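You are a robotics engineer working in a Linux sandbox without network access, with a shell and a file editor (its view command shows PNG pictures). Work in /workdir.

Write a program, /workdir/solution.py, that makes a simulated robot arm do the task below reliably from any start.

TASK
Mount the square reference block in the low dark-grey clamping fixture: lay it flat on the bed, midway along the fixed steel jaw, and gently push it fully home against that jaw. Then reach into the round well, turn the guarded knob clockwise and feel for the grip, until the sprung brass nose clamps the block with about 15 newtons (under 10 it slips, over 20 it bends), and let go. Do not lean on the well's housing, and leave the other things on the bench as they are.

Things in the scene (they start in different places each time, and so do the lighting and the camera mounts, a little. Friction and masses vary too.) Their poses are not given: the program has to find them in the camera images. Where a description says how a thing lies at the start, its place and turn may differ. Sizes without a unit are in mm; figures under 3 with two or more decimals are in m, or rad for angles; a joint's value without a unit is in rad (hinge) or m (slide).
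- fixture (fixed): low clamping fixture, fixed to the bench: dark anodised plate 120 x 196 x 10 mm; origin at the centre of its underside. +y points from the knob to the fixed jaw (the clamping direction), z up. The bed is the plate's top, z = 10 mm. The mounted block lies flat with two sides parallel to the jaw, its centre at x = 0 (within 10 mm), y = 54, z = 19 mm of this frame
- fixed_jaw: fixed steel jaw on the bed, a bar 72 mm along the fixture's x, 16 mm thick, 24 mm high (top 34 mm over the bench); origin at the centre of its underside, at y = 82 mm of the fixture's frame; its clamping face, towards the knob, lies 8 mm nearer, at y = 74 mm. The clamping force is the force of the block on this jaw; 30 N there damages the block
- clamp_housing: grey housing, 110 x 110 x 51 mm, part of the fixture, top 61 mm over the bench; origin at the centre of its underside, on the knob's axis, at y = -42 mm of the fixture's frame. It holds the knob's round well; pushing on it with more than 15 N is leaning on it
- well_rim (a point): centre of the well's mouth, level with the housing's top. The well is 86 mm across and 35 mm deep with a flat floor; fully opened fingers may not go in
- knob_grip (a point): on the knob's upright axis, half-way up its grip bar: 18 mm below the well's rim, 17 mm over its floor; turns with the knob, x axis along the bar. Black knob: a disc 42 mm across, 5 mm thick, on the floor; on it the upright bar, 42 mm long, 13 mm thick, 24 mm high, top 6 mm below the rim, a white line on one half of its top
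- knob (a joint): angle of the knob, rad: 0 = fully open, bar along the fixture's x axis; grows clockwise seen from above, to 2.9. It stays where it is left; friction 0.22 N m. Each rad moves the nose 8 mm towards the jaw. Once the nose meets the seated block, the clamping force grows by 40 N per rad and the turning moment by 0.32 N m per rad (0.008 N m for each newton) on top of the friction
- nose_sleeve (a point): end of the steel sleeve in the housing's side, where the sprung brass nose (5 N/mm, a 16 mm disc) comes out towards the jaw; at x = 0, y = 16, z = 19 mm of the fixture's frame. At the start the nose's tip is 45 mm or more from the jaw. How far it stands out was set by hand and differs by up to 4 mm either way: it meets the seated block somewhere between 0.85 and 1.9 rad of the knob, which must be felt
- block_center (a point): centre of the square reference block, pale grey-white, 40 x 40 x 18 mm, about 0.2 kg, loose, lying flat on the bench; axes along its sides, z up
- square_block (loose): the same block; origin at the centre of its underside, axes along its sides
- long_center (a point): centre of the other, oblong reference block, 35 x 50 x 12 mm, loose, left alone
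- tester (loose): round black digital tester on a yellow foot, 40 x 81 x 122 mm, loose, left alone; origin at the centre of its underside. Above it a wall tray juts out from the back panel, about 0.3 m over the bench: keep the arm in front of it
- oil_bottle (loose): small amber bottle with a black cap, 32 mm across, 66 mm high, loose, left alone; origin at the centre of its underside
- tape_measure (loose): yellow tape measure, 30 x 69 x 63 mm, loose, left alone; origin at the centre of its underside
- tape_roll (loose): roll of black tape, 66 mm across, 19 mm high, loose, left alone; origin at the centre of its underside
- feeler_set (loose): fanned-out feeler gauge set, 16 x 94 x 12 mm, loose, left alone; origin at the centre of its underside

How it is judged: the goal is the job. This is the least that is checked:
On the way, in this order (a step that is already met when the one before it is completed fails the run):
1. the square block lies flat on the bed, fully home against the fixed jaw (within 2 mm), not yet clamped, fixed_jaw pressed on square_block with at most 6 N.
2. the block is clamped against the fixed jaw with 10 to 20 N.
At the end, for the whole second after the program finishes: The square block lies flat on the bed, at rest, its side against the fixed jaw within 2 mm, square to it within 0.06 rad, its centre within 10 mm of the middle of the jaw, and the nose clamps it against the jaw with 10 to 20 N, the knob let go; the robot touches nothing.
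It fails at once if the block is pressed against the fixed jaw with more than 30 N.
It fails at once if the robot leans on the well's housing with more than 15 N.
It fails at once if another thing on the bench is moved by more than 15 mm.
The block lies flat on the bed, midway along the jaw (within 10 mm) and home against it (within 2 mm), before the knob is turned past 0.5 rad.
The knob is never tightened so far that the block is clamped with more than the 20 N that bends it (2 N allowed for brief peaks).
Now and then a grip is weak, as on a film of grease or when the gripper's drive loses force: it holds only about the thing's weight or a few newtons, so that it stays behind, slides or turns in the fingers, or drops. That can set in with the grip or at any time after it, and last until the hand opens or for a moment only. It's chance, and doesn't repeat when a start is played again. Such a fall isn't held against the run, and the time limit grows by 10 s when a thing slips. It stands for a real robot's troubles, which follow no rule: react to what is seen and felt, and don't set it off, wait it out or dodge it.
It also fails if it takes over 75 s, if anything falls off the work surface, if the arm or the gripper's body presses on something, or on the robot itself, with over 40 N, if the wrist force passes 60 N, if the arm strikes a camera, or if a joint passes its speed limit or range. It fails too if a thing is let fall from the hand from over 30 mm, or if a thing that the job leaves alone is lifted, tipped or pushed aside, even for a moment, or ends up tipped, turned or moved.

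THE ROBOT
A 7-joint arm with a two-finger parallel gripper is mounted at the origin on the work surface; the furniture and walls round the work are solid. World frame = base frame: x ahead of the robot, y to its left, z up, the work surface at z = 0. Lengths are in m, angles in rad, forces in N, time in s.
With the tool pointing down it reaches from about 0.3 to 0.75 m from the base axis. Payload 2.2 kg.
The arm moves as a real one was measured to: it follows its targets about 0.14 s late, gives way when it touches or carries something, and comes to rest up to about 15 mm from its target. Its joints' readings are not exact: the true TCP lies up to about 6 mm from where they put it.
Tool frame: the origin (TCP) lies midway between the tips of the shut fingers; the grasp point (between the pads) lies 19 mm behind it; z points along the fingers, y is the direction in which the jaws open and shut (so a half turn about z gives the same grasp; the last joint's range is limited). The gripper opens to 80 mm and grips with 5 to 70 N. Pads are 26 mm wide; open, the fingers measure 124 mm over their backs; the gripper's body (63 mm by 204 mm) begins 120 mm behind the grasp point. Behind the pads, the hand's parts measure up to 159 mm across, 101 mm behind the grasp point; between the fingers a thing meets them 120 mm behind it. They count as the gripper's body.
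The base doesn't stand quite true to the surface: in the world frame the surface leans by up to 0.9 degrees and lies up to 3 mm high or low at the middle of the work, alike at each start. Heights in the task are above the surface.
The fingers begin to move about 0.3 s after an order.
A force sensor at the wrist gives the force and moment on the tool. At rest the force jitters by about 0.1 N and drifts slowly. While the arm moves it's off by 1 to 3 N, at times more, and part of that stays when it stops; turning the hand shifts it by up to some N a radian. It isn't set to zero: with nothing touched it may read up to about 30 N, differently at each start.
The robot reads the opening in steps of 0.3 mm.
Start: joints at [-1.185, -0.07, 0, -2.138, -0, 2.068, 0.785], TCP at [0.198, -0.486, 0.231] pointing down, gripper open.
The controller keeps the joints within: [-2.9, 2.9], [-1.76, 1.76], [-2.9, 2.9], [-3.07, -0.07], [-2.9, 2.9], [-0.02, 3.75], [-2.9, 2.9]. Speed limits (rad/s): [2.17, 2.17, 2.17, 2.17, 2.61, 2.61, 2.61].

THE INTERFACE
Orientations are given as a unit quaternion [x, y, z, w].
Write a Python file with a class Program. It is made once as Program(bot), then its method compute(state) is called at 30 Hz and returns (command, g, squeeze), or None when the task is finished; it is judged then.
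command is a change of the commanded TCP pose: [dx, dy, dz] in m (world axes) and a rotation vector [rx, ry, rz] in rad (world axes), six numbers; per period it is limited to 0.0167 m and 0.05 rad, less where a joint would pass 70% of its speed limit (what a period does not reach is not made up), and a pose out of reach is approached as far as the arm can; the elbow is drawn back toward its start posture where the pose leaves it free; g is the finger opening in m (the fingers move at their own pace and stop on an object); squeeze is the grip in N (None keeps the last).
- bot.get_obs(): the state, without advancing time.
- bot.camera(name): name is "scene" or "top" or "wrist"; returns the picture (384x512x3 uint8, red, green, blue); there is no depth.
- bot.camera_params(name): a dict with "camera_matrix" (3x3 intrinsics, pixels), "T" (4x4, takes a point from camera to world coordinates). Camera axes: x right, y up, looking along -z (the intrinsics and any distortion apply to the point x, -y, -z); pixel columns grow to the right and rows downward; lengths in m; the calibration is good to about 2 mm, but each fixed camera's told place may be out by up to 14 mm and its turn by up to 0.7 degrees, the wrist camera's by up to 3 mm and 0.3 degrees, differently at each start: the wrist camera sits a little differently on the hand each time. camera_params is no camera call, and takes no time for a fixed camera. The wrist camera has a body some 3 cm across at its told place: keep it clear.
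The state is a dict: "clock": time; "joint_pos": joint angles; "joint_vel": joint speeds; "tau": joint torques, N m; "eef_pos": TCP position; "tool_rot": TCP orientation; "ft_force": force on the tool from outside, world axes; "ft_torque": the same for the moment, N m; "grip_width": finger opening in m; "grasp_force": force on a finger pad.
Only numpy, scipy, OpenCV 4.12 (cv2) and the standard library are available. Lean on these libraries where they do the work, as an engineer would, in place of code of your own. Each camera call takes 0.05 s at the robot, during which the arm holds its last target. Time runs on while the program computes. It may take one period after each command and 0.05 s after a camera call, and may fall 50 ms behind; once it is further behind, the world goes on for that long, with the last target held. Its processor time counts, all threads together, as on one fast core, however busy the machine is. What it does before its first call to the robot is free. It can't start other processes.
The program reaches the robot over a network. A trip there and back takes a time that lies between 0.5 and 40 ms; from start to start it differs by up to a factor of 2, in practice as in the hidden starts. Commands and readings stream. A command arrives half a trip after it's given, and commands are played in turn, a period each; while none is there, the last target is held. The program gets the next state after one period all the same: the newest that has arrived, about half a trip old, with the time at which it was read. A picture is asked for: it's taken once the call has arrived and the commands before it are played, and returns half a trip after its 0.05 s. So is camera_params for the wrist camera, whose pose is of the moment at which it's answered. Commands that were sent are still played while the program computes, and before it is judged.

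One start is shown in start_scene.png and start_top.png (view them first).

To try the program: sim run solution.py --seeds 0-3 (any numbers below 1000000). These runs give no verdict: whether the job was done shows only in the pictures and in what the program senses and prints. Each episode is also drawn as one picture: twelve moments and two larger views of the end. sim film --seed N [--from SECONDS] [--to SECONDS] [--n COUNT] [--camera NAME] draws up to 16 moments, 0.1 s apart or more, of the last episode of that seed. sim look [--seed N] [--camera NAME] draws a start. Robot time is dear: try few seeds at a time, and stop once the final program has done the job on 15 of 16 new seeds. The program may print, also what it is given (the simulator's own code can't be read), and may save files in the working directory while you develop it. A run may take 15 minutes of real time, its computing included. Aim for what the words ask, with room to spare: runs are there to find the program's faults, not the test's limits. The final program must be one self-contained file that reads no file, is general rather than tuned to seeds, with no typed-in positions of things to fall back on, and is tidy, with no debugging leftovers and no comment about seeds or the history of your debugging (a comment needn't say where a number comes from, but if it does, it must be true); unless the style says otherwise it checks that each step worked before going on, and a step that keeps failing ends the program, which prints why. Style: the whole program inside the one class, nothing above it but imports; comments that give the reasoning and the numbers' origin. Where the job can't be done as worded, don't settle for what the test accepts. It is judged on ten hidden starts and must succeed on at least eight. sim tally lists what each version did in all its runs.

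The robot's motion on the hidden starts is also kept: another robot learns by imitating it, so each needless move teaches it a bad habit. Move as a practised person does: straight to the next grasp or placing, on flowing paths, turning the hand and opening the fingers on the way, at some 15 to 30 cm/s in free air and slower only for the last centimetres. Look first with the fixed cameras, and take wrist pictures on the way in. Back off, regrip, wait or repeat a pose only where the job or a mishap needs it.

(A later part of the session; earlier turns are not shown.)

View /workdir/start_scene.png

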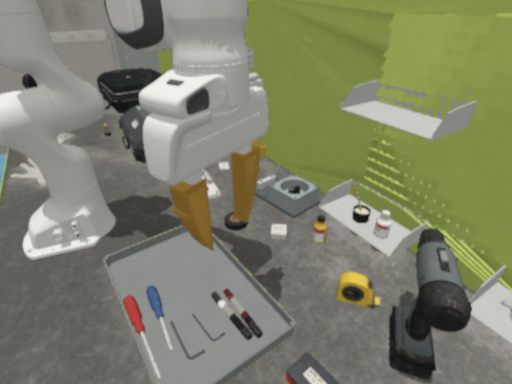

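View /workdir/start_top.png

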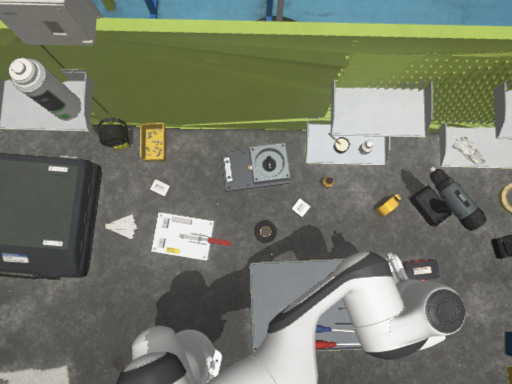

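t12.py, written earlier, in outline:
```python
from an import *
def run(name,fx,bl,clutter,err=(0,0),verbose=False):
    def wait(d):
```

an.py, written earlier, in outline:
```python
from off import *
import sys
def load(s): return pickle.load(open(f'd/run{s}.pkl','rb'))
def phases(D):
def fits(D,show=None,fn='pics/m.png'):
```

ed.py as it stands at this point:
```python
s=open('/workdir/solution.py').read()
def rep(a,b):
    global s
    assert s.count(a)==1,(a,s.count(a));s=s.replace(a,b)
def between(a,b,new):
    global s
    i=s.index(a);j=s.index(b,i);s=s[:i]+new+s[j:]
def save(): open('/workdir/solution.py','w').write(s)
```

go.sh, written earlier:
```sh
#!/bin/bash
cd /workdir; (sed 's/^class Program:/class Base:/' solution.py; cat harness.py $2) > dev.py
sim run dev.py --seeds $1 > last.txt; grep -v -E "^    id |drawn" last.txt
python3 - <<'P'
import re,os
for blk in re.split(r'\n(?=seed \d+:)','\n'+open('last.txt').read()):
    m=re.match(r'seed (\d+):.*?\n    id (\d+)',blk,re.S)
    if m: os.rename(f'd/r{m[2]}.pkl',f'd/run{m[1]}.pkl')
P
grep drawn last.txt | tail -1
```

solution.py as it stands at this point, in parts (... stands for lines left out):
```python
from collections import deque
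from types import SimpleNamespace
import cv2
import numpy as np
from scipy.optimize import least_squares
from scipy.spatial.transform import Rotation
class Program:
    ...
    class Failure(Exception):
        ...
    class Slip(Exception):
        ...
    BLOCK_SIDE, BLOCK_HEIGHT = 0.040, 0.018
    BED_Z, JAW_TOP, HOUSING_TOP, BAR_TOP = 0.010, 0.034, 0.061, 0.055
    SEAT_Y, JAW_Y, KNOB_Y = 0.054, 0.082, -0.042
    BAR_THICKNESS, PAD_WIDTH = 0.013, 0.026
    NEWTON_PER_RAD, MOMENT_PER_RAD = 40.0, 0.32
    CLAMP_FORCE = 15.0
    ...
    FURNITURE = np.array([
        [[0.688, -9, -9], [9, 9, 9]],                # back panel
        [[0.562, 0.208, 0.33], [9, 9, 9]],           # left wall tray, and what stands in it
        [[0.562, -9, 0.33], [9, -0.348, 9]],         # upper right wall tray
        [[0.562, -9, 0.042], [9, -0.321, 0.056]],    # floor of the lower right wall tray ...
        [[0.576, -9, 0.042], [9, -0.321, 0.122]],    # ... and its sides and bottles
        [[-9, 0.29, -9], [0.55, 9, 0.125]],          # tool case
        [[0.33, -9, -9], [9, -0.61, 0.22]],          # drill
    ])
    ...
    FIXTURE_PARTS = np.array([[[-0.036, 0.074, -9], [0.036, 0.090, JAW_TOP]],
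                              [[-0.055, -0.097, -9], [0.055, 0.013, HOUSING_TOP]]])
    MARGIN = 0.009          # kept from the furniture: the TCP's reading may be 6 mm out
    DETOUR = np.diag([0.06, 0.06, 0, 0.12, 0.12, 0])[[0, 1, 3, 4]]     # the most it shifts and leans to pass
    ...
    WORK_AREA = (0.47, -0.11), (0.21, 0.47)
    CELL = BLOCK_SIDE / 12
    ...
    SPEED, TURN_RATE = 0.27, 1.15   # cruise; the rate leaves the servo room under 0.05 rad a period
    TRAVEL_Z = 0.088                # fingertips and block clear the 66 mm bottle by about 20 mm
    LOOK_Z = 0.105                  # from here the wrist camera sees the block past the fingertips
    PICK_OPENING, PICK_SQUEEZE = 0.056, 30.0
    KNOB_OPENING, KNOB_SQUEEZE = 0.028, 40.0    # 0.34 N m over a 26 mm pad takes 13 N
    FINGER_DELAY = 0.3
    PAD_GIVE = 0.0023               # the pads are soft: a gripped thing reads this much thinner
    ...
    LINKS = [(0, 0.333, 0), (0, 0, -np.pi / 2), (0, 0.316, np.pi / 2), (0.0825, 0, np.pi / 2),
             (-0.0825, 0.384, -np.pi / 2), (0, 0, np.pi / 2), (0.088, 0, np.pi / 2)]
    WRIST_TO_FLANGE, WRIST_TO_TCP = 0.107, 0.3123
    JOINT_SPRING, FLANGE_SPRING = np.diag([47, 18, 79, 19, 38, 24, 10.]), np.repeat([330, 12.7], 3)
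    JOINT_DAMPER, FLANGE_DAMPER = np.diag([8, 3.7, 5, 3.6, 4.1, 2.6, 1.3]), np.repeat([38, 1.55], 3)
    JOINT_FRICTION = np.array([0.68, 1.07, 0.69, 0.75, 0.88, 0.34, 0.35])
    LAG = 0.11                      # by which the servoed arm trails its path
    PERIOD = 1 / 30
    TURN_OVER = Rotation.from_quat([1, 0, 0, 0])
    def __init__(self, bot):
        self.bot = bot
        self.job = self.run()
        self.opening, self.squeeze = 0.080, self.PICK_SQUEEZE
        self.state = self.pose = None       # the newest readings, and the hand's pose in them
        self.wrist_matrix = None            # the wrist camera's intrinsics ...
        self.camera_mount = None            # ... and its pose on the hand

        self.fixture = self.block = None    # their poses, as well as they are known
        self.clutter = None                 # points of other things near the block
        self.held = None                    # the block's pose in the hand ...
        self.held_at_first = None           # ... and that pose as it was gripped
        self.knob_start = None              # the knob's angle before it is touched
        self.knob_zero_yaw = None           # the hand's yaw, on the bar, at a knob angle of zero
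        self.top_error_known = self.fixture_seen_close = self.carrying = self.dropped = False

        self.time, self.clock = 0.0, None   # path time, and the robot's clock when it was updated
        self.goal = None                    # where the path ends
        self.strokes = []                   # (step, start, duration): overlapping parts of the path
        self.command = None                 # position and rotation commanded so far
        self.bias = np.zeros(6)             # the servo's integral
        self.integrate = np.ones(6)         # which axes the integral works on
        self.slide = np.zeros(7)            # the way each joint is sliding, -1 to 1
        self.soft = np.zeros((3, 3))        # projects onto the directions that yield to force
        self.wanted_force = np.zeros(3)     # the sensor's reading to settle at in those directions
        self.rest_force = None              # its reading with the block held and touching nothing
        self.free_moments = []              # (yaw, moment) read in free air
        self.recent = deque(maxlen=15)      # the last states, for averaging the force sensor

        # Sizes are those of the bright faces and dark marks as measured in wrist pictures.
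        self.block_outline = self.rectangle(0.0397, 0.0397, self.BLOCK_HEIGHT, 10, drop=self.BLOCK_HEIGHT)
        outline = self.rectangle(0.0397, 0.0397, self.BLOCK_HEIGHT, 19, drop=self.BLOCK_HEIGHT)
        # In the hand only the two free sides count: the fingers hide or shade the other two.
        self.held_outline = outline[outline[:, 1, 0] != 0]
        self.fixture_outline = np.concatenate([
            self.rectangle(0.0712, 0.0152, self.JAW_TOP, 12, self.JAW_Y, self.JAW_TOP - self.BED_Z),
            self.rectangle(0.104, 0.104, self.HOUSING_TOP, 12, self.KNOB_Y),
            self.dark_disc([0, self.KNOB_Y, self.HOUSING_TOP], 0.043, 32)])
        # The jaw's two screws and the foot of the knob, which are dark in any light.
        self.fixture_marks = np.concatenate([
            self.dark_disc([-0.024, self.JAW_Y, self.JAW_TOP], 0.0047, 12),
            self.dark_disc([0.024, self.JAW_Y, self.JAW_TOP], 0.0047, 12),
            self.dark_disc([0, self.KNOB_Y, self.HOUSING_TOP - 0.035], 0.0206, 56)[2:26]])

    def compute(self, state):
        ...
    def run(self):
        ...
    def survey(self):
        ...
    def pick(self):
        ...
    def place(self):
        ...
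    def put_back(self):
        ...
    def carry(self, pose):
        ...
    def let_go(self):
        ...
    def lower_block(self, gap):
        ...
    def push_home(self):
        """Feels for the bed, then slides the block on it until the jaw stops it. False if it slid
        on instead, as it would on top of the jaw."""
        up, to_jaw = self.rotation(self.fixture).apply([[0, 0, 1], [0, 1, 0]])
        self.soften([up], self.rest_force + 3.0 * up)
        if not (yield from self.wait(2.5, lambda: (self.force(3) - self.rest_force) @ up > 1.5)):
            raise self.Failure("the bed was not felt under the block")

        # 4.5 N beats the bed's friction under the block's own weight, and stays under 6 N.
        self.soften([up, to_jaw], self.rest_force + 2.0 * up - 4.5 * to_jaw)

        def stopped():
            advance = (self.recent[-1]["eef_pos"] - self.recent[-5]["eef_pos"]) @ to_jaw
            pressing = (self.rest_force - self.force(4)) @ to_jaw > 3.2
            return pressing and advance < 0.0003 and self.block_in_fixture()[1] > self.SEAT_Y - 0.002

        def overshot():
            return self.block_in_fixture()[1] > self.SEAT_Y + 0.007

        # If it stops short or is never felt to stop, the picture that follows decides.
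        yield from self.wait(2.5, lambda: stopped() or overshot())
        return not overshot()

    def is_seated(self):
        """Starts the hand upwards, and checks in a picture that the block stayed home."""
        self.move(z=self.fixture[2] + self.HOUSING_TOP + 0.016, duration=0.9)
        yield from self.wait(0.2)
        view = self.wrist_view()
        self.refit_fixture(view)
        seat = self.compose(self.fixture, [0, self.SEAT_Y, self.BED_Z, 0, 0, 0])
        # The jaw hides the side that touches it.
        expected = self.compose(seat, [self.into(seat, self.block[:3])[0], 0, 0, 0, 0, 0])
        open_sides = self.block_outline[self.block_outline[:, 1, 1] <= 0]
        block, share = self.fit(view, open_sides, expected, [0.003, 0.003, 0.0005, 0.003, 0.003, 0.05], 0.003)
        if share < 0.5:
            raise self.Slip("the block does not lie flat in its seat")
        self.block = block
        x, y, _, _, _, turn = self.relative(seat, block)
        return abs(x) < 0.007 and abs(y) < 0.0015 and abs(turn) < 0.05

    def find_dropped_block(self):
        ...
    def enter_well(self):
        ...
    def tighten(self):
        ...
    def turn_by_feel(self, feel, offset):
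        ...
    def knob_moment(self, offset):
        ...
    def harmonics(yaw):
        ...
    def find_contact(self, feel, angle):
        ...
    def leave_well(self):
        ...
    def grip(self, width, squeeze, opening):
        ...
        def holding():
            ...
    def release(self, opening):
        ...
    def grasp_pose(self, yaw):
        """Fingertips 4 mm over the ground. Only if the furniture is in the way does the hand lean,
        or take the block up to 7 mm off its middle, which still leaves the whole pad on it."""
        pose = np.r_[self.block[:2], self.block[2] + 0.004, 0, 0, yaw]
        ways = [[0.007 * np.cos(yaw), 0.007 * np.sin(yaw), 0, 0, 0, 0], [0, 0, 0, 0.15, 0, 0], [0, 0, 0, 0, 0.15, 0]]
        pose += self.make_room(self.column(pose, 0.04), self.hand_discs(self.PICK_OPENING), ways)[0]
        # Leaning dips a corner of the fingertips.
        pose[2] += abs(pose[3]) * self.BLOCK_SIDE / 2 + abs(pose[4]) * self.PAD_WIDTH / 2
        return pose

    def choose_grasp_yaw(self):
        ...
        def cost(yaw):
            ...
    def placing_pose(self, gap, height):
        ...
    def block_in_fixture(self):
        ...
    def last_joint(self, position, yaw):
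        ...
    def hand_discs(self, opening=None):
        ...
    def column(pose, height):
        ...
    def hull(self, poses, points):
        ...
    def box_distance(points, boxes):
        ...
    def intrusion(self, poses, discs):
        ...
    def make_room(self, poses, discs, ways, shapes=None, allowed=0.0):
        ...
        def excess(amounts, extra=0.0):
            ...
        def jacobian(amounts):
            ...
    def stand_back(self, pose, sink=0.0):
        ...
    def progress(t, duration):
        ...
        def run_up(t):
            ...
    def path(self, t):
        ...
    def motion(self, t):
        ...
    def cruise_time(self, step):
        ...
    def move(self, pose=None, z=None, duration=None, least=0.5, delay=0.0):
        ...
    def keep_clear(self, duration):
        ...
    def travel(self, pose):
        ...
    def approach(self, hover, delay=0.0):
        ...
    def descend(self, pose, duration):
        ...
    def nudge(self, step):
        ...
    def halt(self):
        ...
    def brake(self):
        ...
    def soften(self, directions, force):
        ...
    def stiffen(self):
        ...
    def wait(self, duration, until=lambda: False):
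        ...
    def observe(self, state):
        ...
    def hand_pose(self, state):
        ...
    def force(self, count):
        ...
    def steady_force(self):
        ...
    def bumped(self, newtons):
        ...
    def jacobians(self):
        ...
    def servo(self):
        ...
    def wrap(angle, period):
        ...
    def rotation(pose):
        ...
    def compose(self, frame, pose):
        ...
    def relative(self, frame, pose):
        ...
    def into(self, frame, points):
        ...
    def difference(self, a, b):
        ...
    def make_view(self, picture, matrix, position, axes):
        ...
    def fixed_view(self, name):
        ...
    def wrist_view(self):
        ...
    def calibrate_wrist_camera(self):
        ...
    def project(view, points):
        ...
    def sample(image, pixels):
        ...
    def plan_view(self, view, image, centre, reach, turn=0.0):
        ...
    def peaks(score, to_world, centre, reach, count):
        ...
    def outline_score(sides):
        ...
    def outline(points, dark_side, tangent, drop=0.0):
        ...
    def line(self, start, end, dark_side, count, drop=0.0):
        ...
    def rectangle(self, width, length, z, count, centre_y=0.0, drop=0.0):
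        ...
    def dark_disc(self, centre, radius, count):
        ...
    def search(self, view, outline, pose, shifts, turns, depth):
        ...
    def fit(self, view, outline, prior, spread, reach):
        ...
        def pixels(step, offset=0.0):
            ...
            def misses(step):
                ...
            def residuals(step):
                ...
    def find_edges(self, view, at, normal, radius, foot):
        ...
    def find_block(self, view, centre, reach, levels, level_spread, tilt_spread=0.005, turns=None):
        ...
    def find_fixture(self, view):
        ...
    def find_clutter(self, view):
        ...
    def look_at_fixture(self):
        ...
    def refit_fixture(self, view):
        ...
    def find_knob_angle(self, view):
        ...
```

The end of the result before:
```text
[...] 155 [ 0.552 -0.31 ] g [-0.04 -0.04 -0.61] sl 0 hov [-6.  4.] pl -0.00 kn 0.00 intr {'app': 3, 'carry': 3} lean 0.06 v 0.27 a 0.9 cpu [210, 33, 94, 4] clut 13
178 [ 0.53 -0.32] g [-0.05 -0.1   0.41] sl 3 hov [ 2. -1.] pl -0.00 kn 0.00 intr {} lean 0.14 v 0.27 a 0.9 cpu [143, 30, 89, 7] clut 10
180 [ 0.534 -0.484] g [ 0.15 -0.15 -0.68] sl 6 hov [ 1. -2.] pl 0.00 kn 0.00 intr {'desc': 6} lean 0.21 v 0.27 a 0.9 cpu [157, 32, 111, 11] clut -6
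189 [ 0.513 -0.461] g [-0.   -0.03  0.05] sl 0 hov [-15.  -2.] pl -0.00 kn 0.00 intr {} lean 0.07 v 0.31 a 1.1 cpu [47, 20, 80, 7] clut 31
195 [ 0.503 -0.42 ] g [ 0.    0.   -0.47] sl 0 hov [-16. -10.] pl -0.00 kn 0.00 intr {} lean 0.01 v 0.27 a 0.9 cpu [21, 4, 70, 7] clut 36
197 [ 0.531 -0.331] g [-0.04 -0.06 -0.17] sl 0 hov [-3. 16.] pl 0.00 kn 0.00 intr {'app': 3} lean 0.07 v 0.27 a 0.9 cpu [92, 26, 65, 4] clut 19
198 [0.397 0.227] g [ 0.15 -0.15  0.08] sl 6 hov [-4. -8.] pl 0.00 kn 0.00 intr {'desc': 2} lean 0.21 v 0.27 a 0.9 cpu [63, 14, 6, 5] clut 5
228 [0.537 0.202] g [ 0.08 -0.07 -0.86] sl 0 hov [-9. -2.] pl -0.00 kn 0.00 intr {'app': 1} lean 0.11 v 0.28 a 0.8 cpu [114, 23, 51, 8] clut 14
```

```bash
cd /workdir && OMP_NUM_THREADS=1 python3 - <<'E'
from t12 import *
for s in (119,121,128,133,137,103,113,504):
    D=load(s);L=D['L'];b=[f for f in D['fits'] if f['phase']=='find_block'][1]['pose']
    print('old',s,[l['pose'][3:5].round(2) for l in L if l['phase'].startswith('place/push')][-1],[l['pose'][3:5].round(2) for l in L if 'turn_by' in l['phase']][-1])
    run(s,D['v']['fixture'],b,np.zeros((0,2)),verbose=True)
E
./go.sh 511; ./go.sh 513
```

```text
old 119 [-0.05 -0.01] [-0.  0.]
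119 [0.523 0.028] g [0.   0.   1.67] sl 0 hov [-0. -0.] pl -0.05 kn 0.00 intr {} lean 0.05 v 0.26 a 1.0 cpu [28, 3, 11, 9] clut 1000
old 121 [-0.08  0.  ] [-0.1 -0. ]
121 [ 0.506 -0.369] g [ 0.    0.   -0.04] sl 0 hov [-0. -0.] pl -0.08 kn -0.11 intr {} lean 0.11 v 0.27 a 1.0 cpu [43, 3, 48, 10] clut 1000
old 128 [-0.    0.02] [-0.  0.]
128 [0.533 0.042] g [0.   0.   0.98] sl 0 hov [-0. -0.] pl -0.00 kn 0.00 intr {} lean 0.00 v 0.27 a 1.0 cpu [23, 5, 10, 7] clut 1000
old 133 [-0.09 -0.  ] [-0.12 -0.  ]
133 [ 0.503 -0.404] g [ 0.    0.   -0.55] sl 0 hov [-0. -0.] pl -0.10 kn -0.12 intr {} lean 0.12 v 0.27 a 1.0 cpu [51, 6, 101, 19] clut 1000
old 137 [-0.  0.] [-0.01 -0.  ]
137 [0.478 0.197] g [ 0.    0.   -0.04] sl 0 hov [-0. -0.] pl -0.00 kn -0.01 intr {} lean 0.01 v 0.27 a 0.9 cpu [22, 5, 12, 7] clut 1000
old 103 [-0.   -0.09] [ 0. -0.]
103 [0.614 0.021] g [-0.06 -0.07  0.71] sl 1 hov [-0. -0.] pl -0.00 kn 0.00 intr {} lean 0.09 v 0.27 a 0.9 cpu [114, 30, 12, 8] clut 1000
old 113 [-0.  0.] [0. 0.]
113 [ 0.509 -0.418] g [ 0.01 -0.01 -0.52] sl 0 hov [-0. -0.] pl -0.00 kn 0.00 intr {} lean 0.01 v 0.27 a 0.9 cpu [116, 20, 109, 7] clut 1000
old 504 [-0. -0.] [ 0. -0.]
504 [0.523 0.213] g [ 0.02 -0.05 -0.2 ] sl 1 hov [-3. -1.] pl -0.00 kn 0.00 intr {} lean 0.06 v 0.27 a 0.9 cpu [156, 18, 43, 4] clut 1000
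seed 511: ran (19.87 s)
  peaks (forces smoothed over 0.04 s; joint_speed as a share of its limit): {'wrist_N': 4.25, 'joint_speed': 0.38}
  printed:
    Contact at 1.32 rad; clamped with 15.2 N by angle, 13.2 N by moment.
1 run
seed 511 drawn, picture: /workdir/pics/film_101_511.png
seed 513: ran (19.4 s)
  peaks (forces smoothed over 0.04 s; joint_speed as a share of its limit): {'wrist_N': 4.7, 'joint_speed': 0.47}
  printed:
    Contact at 1.06 rad; clamped with 15.4 N by angle, 12.7 N by moment.
1 run
seed 513 drawn, picture: /workdir/pics/film_102_513.png
```

```bash
cd /workdir && ./go.sh 155,180,139,178,198,228; ./go.sh 506 inj2.py; sim tally | tail -3
```

```text
seed 155: ran (26.97 s)
  peaks (forces smoothed over 0.04 s; joint_speed as a share of its limit): {'wrist_N': 5.56, 'joint_speed': 0.44}
  printed:
    The block is not seated: taking it again.
    Contact at 1.50 rad; clamped with 15.5 N by angle, 13.5 N by moment.
seed 180: ran (18.81 s, 0.15 s of it while the program computed)
  peaks (forces smoothed over 0.04 s; joint_speed as a share of its limit): {'wrist_N': 4.26, 'joint_speed': 0.45}
  printed:
    Contact at 1.08 rad; clamped with 15.6 N by angle, 13.1 N by moment.
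seed 139: ran (19.67 s, 0.07 s of it while the program computed)
  peaks (forces smoothed over 0.04 s; joint_speed as a share of its limit): {'wrist_N': 4.76, 'joint_speed': 0.45}
  printed:
    Contact at 1.78 rad; clamped with 15.5 N by angle, 13.0 N by moment.
seed 178: ran (29.18 s, 0.07 s of it while the program computed)
  peaks (forces smoothed over 0.04 s; joint_speed as a share of its limit): {'wrist_N': 4.88, 'joint_speed': 0.47}
  printed:
    The block is not seated: taking it again.
    Contact at 1.53 rad; clamped with 15.6 N by angle, 14.0 N by moment.
seed 198: ran (20.09 s)
  peaks (forces smoothed over 0.04 s; joint_speed as a share of its limit): {'wrist_N': 3.94, 'joint_speed': 0.49}
  printed:
    Contact at 1.39 rad; clamped with 15.5 N by angle, 13.9 N by moment.
seed 228: ran (21.99 s, 0.07 s of it while the program computed)
  peaks (forces smoothed over 0.04 s; joint_speed as a share of its limit): {'wrist_N': 7.24, 'joint_speed': 0.55}
  printed:
    Contact at 1.85 rad; clamped with 15.6 N by angle, 14.1 N by moment.
6 run
seed 228 drawn, picture: /workdir/pics/film_108_228.png
seed 506: ran (31.6 s, 0.05 s of it while the program computed)
  peaks (forces smoothed over 0.04 s; joint_speed as a share of its limit): {'wrist_N': 4.59, 'joint_speed': 0.51}
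  printed:
    The block did not go home: putting it back to take it afresh.
    Contact at 1.25 rad; clamped with 15.6 N by angle, 12.0 N by moment.
1 run
seed 506 drawn, picture: /workdir/pics/film_109_506.png
version 25, dev.py: 8 runs, on seeds 139,155,178,180,198,228,511,513; peak wrist force 7 N, highest fall 0 mm, largest shift of a thing to be left alone 0 mm
version 26, dev.py: 1 runs, on seeds 506; peak wrist force 5 N, highest fall 0 mm, largest shift of a thing to be left alone 0 mm
The program as it stands hasn't run.
```

```bash
cd /workdir && for s in 155 178; do python3 - $s <<'E'
from an import *
D=load(sys.argv[1]);phases(D);fits(D,fn=f'pics/m{sys.argv[1]}.png')
fx=None
for f in D['fits']:
    if f['phase']=='refit_fixture': fx=f['pose']
    if f['phase']=='is_seated': print('seat',P.relative(fx,f['pose']).round(4))
    if f['phase']=='look_at_fixture': print('held',P.relative(f['hand'],f['prior']).round(4),P.relative(f['hand'],f['pose']).round(4))
curves(D,5,12);import shutil;shutil.copy('pics/p.png',f'pics/p{sys.argv[1]}.png')
E
done; python3 -c "
import cv2,numpy as np
cv2.imwrite('pics/c.png',np.vstack([cv2.imread(f'pics/m{s}.png')[:668] for s in (155,178)]))"
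```

View /workdir/pics/c.png

View /workdir/pics/p178.png

```text
0.00  [ 0.1976 -0.4864  0.2313 -0.     -0.0003 -1.185 ]
0.21 pick/wait [ 0.1976 -0.4864  0.2313 -0.     -0.0003 -1.185 ]
3.39 pick/grip/wait [ 0.5418 -0.3148  0.006  -0.0303 -0.0514 -0.5832]
4.03 place/carry/wait [ 0.5419 -0.3162  0.0037 -0.0349 -0.053  -0.585 ]
6.89 place/lower_block/wait [ 0.4947 -0.0788  0.0798 -0.0028 -0.0519  1.6404]
8.47 place/push_home/wait [ 0.498  -0.0805  0.0147 -0.0013 -0.0562  1.6414]
9.61 place/let_go/wait [ 0.4986 -0.0776  0.0146 -0.0011 -0.0543  1.6428]
10.04 is_seated/wait [ 0.4989 -0.0771  0.0148 -0.0023 -0.0564  1.6422]
10.24 pick/wait [ 0.4981 -0.077   0.0193  0.0003 -0.0565  1.6417]
11.91 pick/grip/wait [ 0.4972 -0.0777  0.0122  0.0014 -0.0024  1.6529]
12.54 place/carry/wait [ 0.4983 -0.0782  0.0108 -0.0019  0.0002  1.6534]
13.38 place/lower_block/wait [ 0.4972 -0.0777  0.0781 -0.001   0.009   1.649 ]
14.96 place/push_home/wait [ 0.4982 -0.0811  0.0115 -0.0029  0.0011  1.647 ]
16.32 place/let_go/wait [ 0.4991 -0.078   0.0108 -0.0039  0.0034  1.6527]
16.76 is_seated/wait [ 0.499  -0.0779  0.011  -0.0043  0.0028  1.6512]
16.96 enter_well/wait [ 0.498  -0.0776  0.0149 -0.0028  0.0026  1.6514]
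19.83 tighten/grip/wait [ 0.5058 -0.1721  0.042  -0.0012  0.0028  0.0593]
20.47 tighten/turn_by_feel [ 0.5061 -0.1714  0.0403  0.0016  0.0004  0.0588]
24.23 leave_well/release/wait [ 0.5054 -0.1721  0.0403 -0.0006 -0.0006 -1.8135]
24.70 leave_well/wait [ 0.5065 -0.1719  0.0405  0.0029 -0.0004 -1.8227]
25.63  [ 0.505  -0.1707  0.0965  0.0023  0.0021 -1.8187]
0.00 calibrate_wrist_camera 64 [ 0.1966 -0.4866  0.23   -0.0003  0.     -1.1856] share 1.00 rel 
0.00 find_fixture 128 [ 0.499  -0.1292  0.0006  0.0004 -0.0003  0.0755] share 0.78 rel 
0.00 find_block 40 [ 0.5485 -0.3092  0.     -0.     -0.      0.9914] share 1.00 rel 
2.39 find_block 40 [ 0.5427 -0.3159 -0.0022 -0.0002  0.0002  0.9874] share 0.93 rel [ 0.0003 -0.0056 -0.1013  0.0359 -0.0265  1.5693]
6.97 refit_fixture 176 [ 0.502  -0.1294 -0.0005  0.002  -0.0013  0.0771] share 0.93 rel 
6.97 look_at_fixture 38 [ 0.4945 -0.0772  0.0768 -0.0021  0.0031  1.6454] share 1.00 rel 
10.32 refit_fixture 176 [ 0.5024 -0.1296  0.0009 -0.0063 -0.0021  0.0786] share 0.90 rel 
10.32 is_seated 30 [ 0.4984 -0.0777  0.01   -0.0063 -0.0023  0.0763] share 0.77 rel 
10.91 find_block 40 [ 0.4993 -0.098   0.0087  0.0003 -0.      0.0662] share 0.57 rel [-0.0244  0.0024 -0.0874 -0.0027  0.0083 -1.5836]
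10.91 find_block 40 [ 0.4978 -0.0781  0.006   0.0027  0.0002  0.0812] share 1.00 rel [-0.0045  0.0024 -0.0901 -0.0002  0.0086 -1.5686]
13.46 refit_fixture 176 [ 0.5022 -0.1301  0.0005 -0.0049 -0.0035  0.0776] share 0.93 rel 
13.46 look_at_fixture 38 [ 0.4974 -0.0754  0.0782 -0.003   0.0126  1.6487] share 1.00 rel 
17.03 refit_fixture 176 [ 0.5025 -0.1298  0.0006 -0.0081 -0.0029  0.0788] share 0.81 rel 
17.03 is_seated 30 [ 0.4988 -0.0758  0.0097 -0.0081 -0.0032  0.0779] share 0.87 rel 
held [ 0.0002  0.     -0.0059  0.      0.0527 -0.    ] [ 0.0017  0.     -0.0051  0.0003  0.0546  0.0057]
seat [ 0.0001  0.052   0.0095 -0.     -0.0001 -0.0023]
held [ 0.0001  0.     -0.0048  0.     -0.0029  0.    ] [ 0.0021 -0.     -0.0018  0.      0.003  -0.001 ]
seat [ 0.0006  0.0541  0.0096 -0.     -0.0002 -0.0009]
0.00  [ 0.1976 -0.4864  0.2313 -0.     -0.0003 -1.185 ]
0.31 pick/wait [ 0.1976 -0.4864  0.2313 -0.     -0.0003 -1.185 ]
4.73 pick/grip/wait [ 0.5328 -0.3181  0.0081  0.0896  0.1474  1.9627]
5.37 place/carry/wait [ 0.5313 -0.3192  0.0076  0.0931  0.1515  1.9569]
7.10 place/lower_block/wait [ 0.5166 -0.101   0.0795 -0.0015  0.1479  1.7273]
8.69 place/push_home/wait [ 0.5203 -0.0978  0.0203 -0.0008  0.1572  1.7258]
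11.66 place/let_go/wait [ 0.5205 -0.0974  0.0196  0.0002  0.1588  1.7251]
12.12 is_seated/wait [ 0.5206 -0.0976  0.0197  0.0005  0.1568  1.7276]
12.32 pick/wait [ 0.5218 -0.0973  0.0211 -0.0029  0.1551  1.7248]
14.03 pick/grip/wait [ 0.5208 -0.1029  0.0149  0.0016  0.0019  1.7356]
14.66 place/carry/wait [ 0.5209 -0.1033  0.0132  0.0007  0.001   1.7348]
15.49 place/lower_block/wait [ 0.5206 -0.1043  0.0776  0.0005 -0.0056  1.7199]
17.08 place/push_home/wait [ 0.5219 -0.1029  0.0144  0.0004  0.002   1.7224]
18.52 place/let_go/wait [ 0.5222 -0.1004  0.0132 -0.0016  0.0036  1.7192]
18.98 is_seated/wait [ 0.5221 -0.0999  0.0132 -0.0012  0.0032  1.7199]
19.18 enter_well/wait [ 0.5214 -0.099   0.0179  0.0013  0.0017  1.721 ]
22.24 tighten/grip/wait [ 0.5359 -0.1976  0.042  -0.0018  0.003  -0.0615]
22.88 tighten/turn_by_feel [ 0.5364 -0.1967  0.0403  0.0028  0.0001 -0.0622]
26.44 leave_well/release/wait [ 0.5356 -0.1974  0.0404 -0.0001 -0.0004 -1.7712]
26.91 leave_well/wait [ 0.5357 -0.1968  0.0402 -0.0001  0.0021 -1.7802]
27.84  [ 0.5351 -0.1963  0.0973  0.0015  0.0014 -1.7734]
0.00 calibrate_wrist_camera 64 [ 0.1985 -0.4894  0.2307  0.0009  0.     -1.1832] share 1.00 rel 
0.00 find_fixture 128 [ 0.5268 -0.157   0.0001  0.0001 -0.      0.1576] share 0.79 rel 
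0.00 find_block 40 [ 0.5201 -0.3163 -0.     -0.      0.      0.3962] share 1.00 rel 
3.73 find_block 40 [ 0.5332 -0.3253 -0.      0.     -0.0003  0.3873] share 1.00 rel [-0.0137 -0.0088 -0.0975  0.0192  0.003  -1.5748]
7.19 refit_fixture 176 [ 0.5295 -0.1559  0.001  -0.0003 -0.0006  0.1473] share 0.86 rel 
7.19 look_at_fixture 38 [ 0.5176 -0.1102  0.0721 -0.0008 -0.0086  1.72  ] share 0.97 rel 
12.43 refit_fixture 176 [ 0.53   -0.1559  0.0011  0.0028 -0.      0.1469] share 0.70 rel 
12.43 is_seated 30 [ 0.5223 -0.1049  0.0111  0.0027 -0.0001  0.1594] share 1.00 rel 
13.03 find_block 40 [ 0.5209 -0.1035  0.009   0.001   0.0002  0.1642] share 1.00 rel [ 0.0061  0.0012 -0.0885  0.0058  0.0076 -1.5668]
15.58 refit_fixture 176 [ 0.5295 -0.1552  0.0005  0.0012 -0.0003  0.1488] share 0.89 rel 
15.58 look_at_fixture 38 [ 0.5215 -0.1062  0.0753 -0.0021 -0.0084  1.7187] share 1.00 rel 
19.27 refit_fixture 176 [ 0.5296 -0.1553  0.0012  0.0005  0.0001  0.1484] share 0.78 rel 
19.27 is_seated 30 [ 0.5223 -0.1016  0.0109  0.0005  0.0001  0.1493] share 1.00 rel 
held [-0.0052 -0.     -0.0085  0.     -0.1508 -0.    ] [-0.0073  0.     -0.0106  0.0013 -0.1572 -0.0084]
seat [-0.0001  0.0516  0.0099 -0.0001 -0.0001  0.0125]
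held [-0.0002 -0.     -0.0042 -0.     -0.002   0.    ] [-0.0019  0.     -0.0045  0.     -0.0035 -0.0014]
seat [ 0.0007  0.0541  0.0097 -0.     -0.      0.001 ]
```

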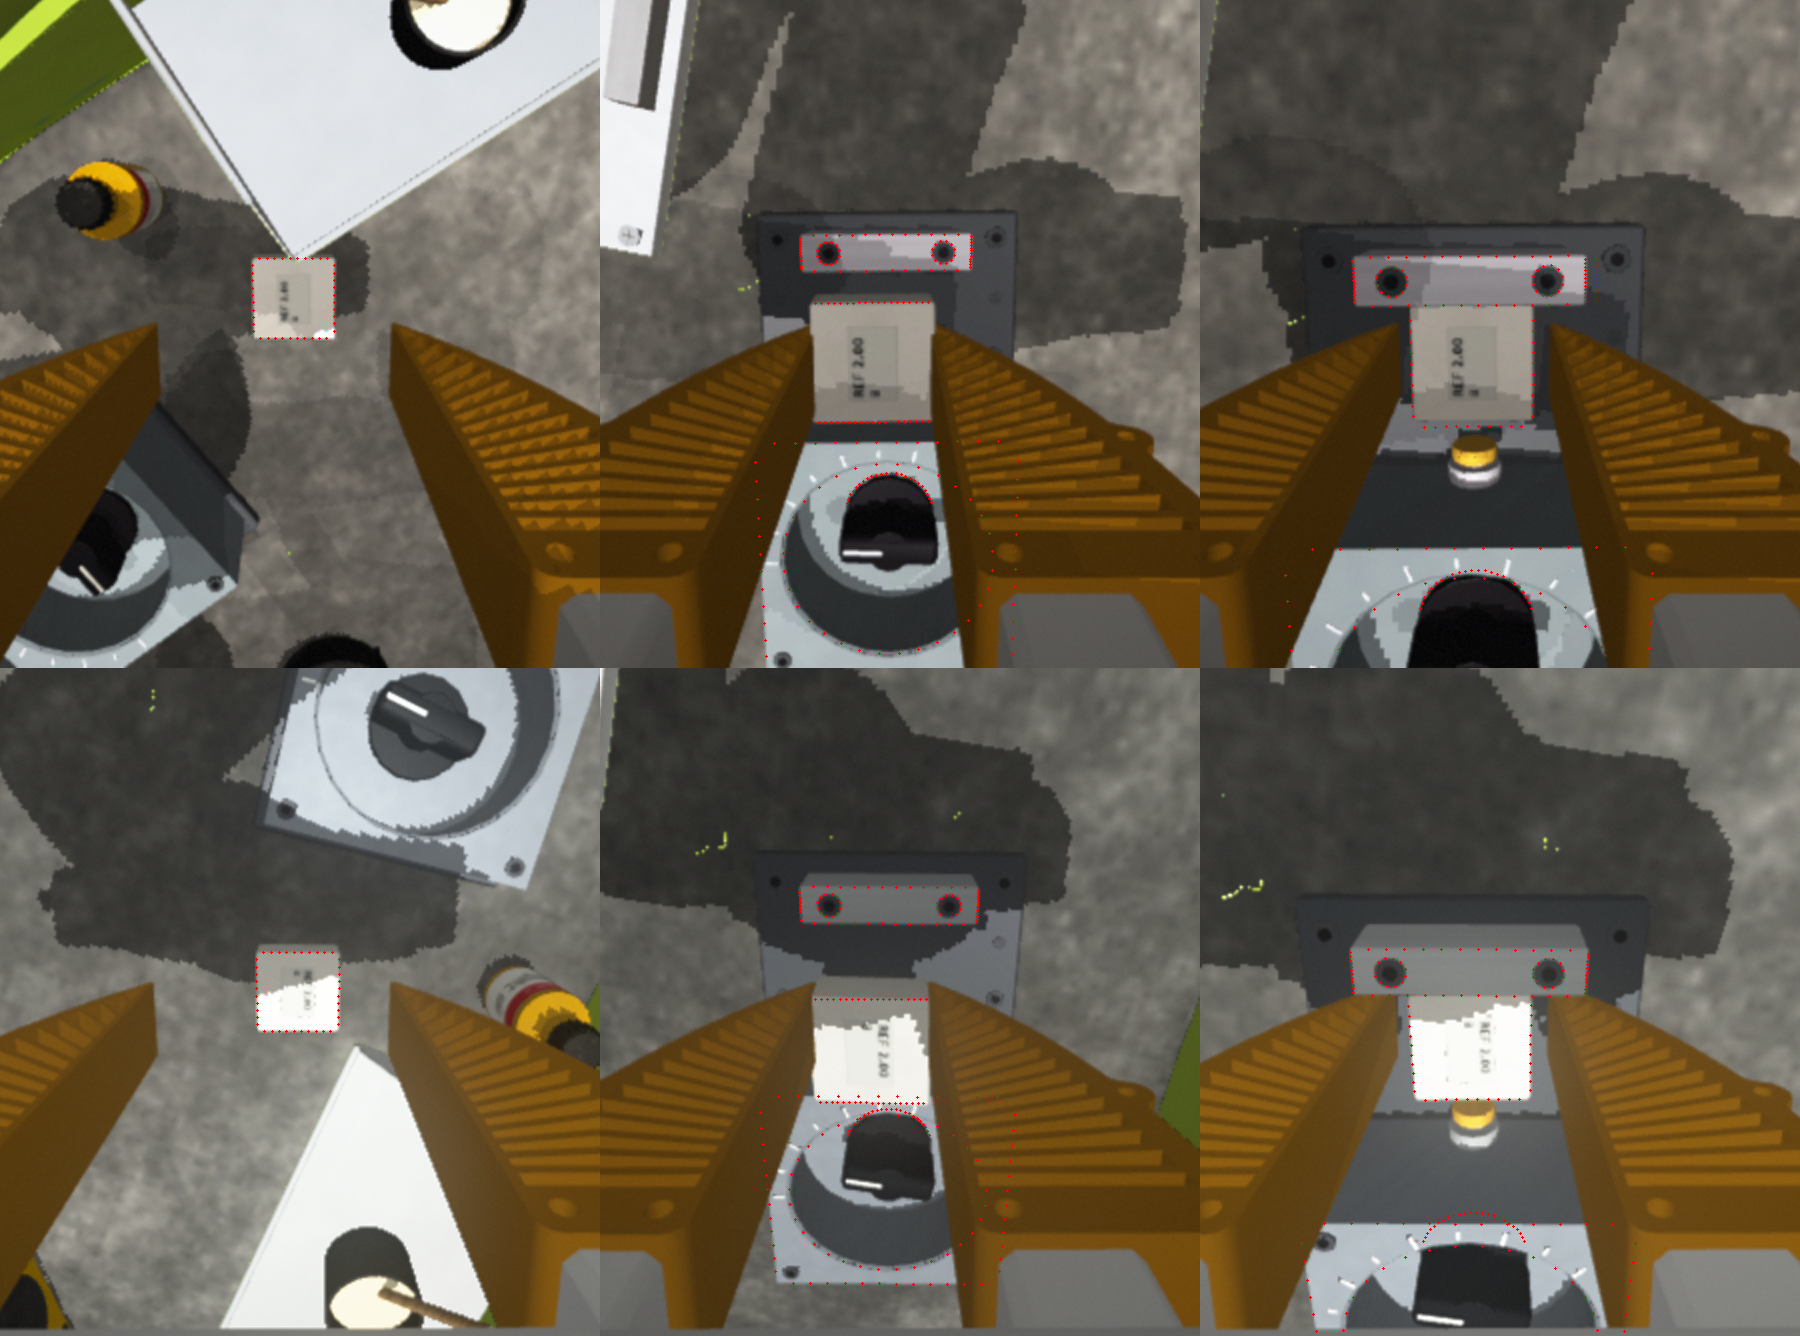

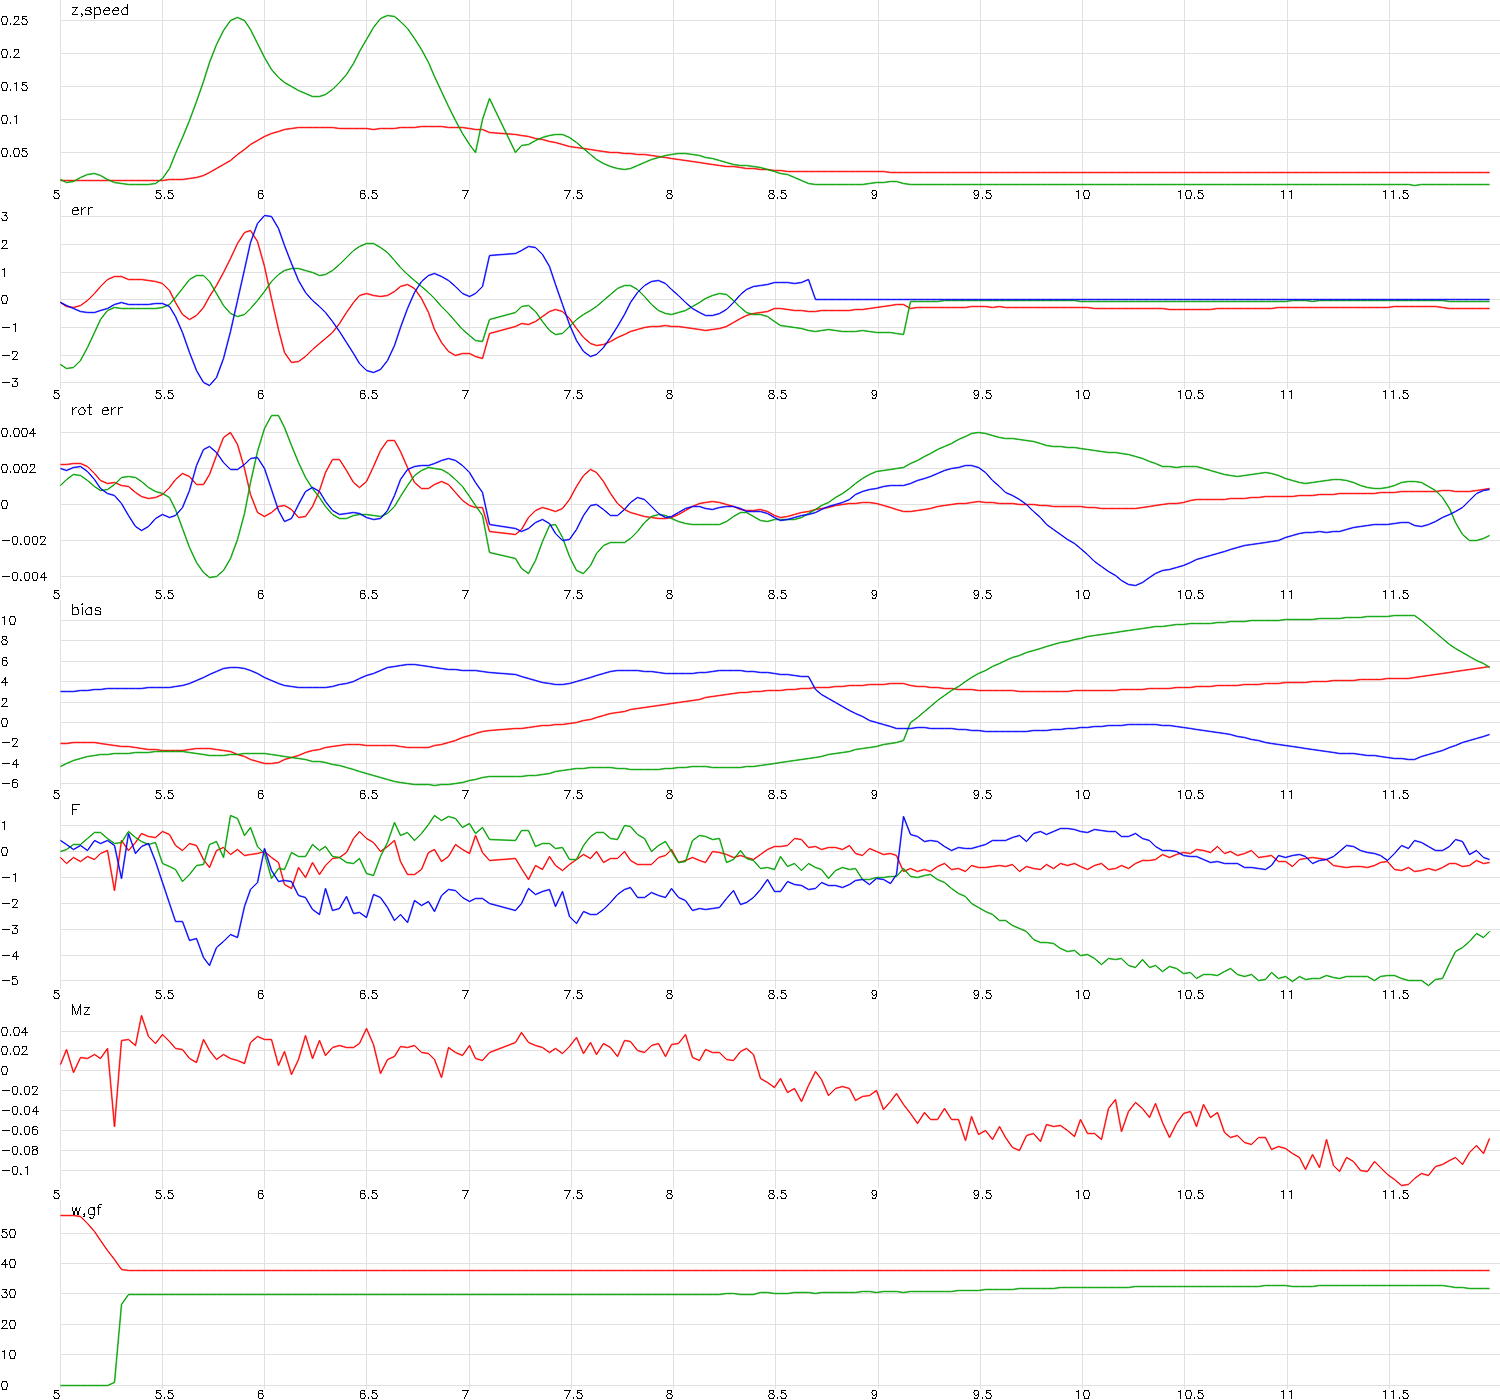

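```bash
cd /workdir && python3 - <<'E'
from ed import *
rep('''        or take the block up to 7 mm off its middle, which still leaves the whole pad on it."""''','''        or take the block up to 3 mm off its middle: any more, and a pad may meet the jaw first."""''')
rep("[[0.007 * np.cos(yaw), 0.007 * np.sin(yaw),","[[0.003 * np.cos(yaw), 0.003 * np.sin(yaw),")
rep('''        yield from self.wait(2.5, lambda: stopped() or overshot())
''','''        self.felt_home = yield from self.wait(2.5, lambda: stopped() or overshot())
''')
rep('''        return abs(x) < 0.007 and abs(y) < 0.0015 and abs(turn) < 0.05
''','''        # A shadow's edge can put the fit 2 mm out: if the jaw was felt, only a clear gap counts.
        return abs(x) < 0.007 and abs(y) < (0.003 if self.felt_home else 0.0015) and abs(turn) < 0.05
''')
rep("self.carrying = self.dropped = False","self.carrying = self.dropped = self.felt_home = False")
save()
E
awk 'length>120' solution.py; python3 an.py 228 | head -16; python3 -m pyflakes solution.py 2>&1 | head
```

View /workdir/pics/p.png

```text
0.00  [ 0.1976 -0.4864  0.2313 -0.     -0.0003 -1.185 ]
0.28 pick/wait [ 0.1976 -0.4864  0.2313 -0.     -0.0003 -1.185 ]
4.79 pick/grip/wait [ 0.5259  0.2035  0.0081  0.053  -0.0399 -0.8548]
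5.42 place/carry/wait [ 0.5263  0.2031  0.0047  0.0522 -0.044  -0.8565]
8.32 place/lower_block/wait [ 0.5334  0.0179  0.0807 -0.0019 -0.0435  1.4215]
9.81 place/push_home/wait [ 0.5336  0.0155  0.0154  0.001  -0.0489  1.4341]
10.81 place/let_go/wait [ 0.5338  0.0184  0.0155 -0.     -0.0471  1.438 ]
11.24 is_seated/wait [ 0.5339  0.0188  0.0158 -0.0001 -0.0485  1.4357]
11.44 enter_well/wait [ 0.5339  0.0196  0.0205  0.0003 -0.0484  1.4368]
14.29 tighten/grip/wait [ 0.5217 -0.0746  0.0426 -0.001  -0.0014  2.991 ]
14.93 tighten/turn_by_feel [ 0.5214 -0.0758  0.0412  0.0011 -0.0007  2.9941]
19.26 leave_well/release/wait [ 0.5213 -0.0759  0.0413 -0.0007 -0.0001  0.7671]
19.73 leave_well/wait [ 0.5213 -0.076   0.0413 -0.0007 -0.0001  0.7577]
20.66  [ 0.5205 -0.0754  0.0975  0.0003 -0.0028  0.762 ]
0.00 calibrate_wrist_camera 64 [ 0.1989 -0.4885  0.2336  0.0007  0.0001 -1.1832] share 1.00 rel 
0.00 find_fixture 128 [ 0.5261 -0.0344  0.0008  0.0006 -0.0003 -0.1453] share 0.74 rel
```

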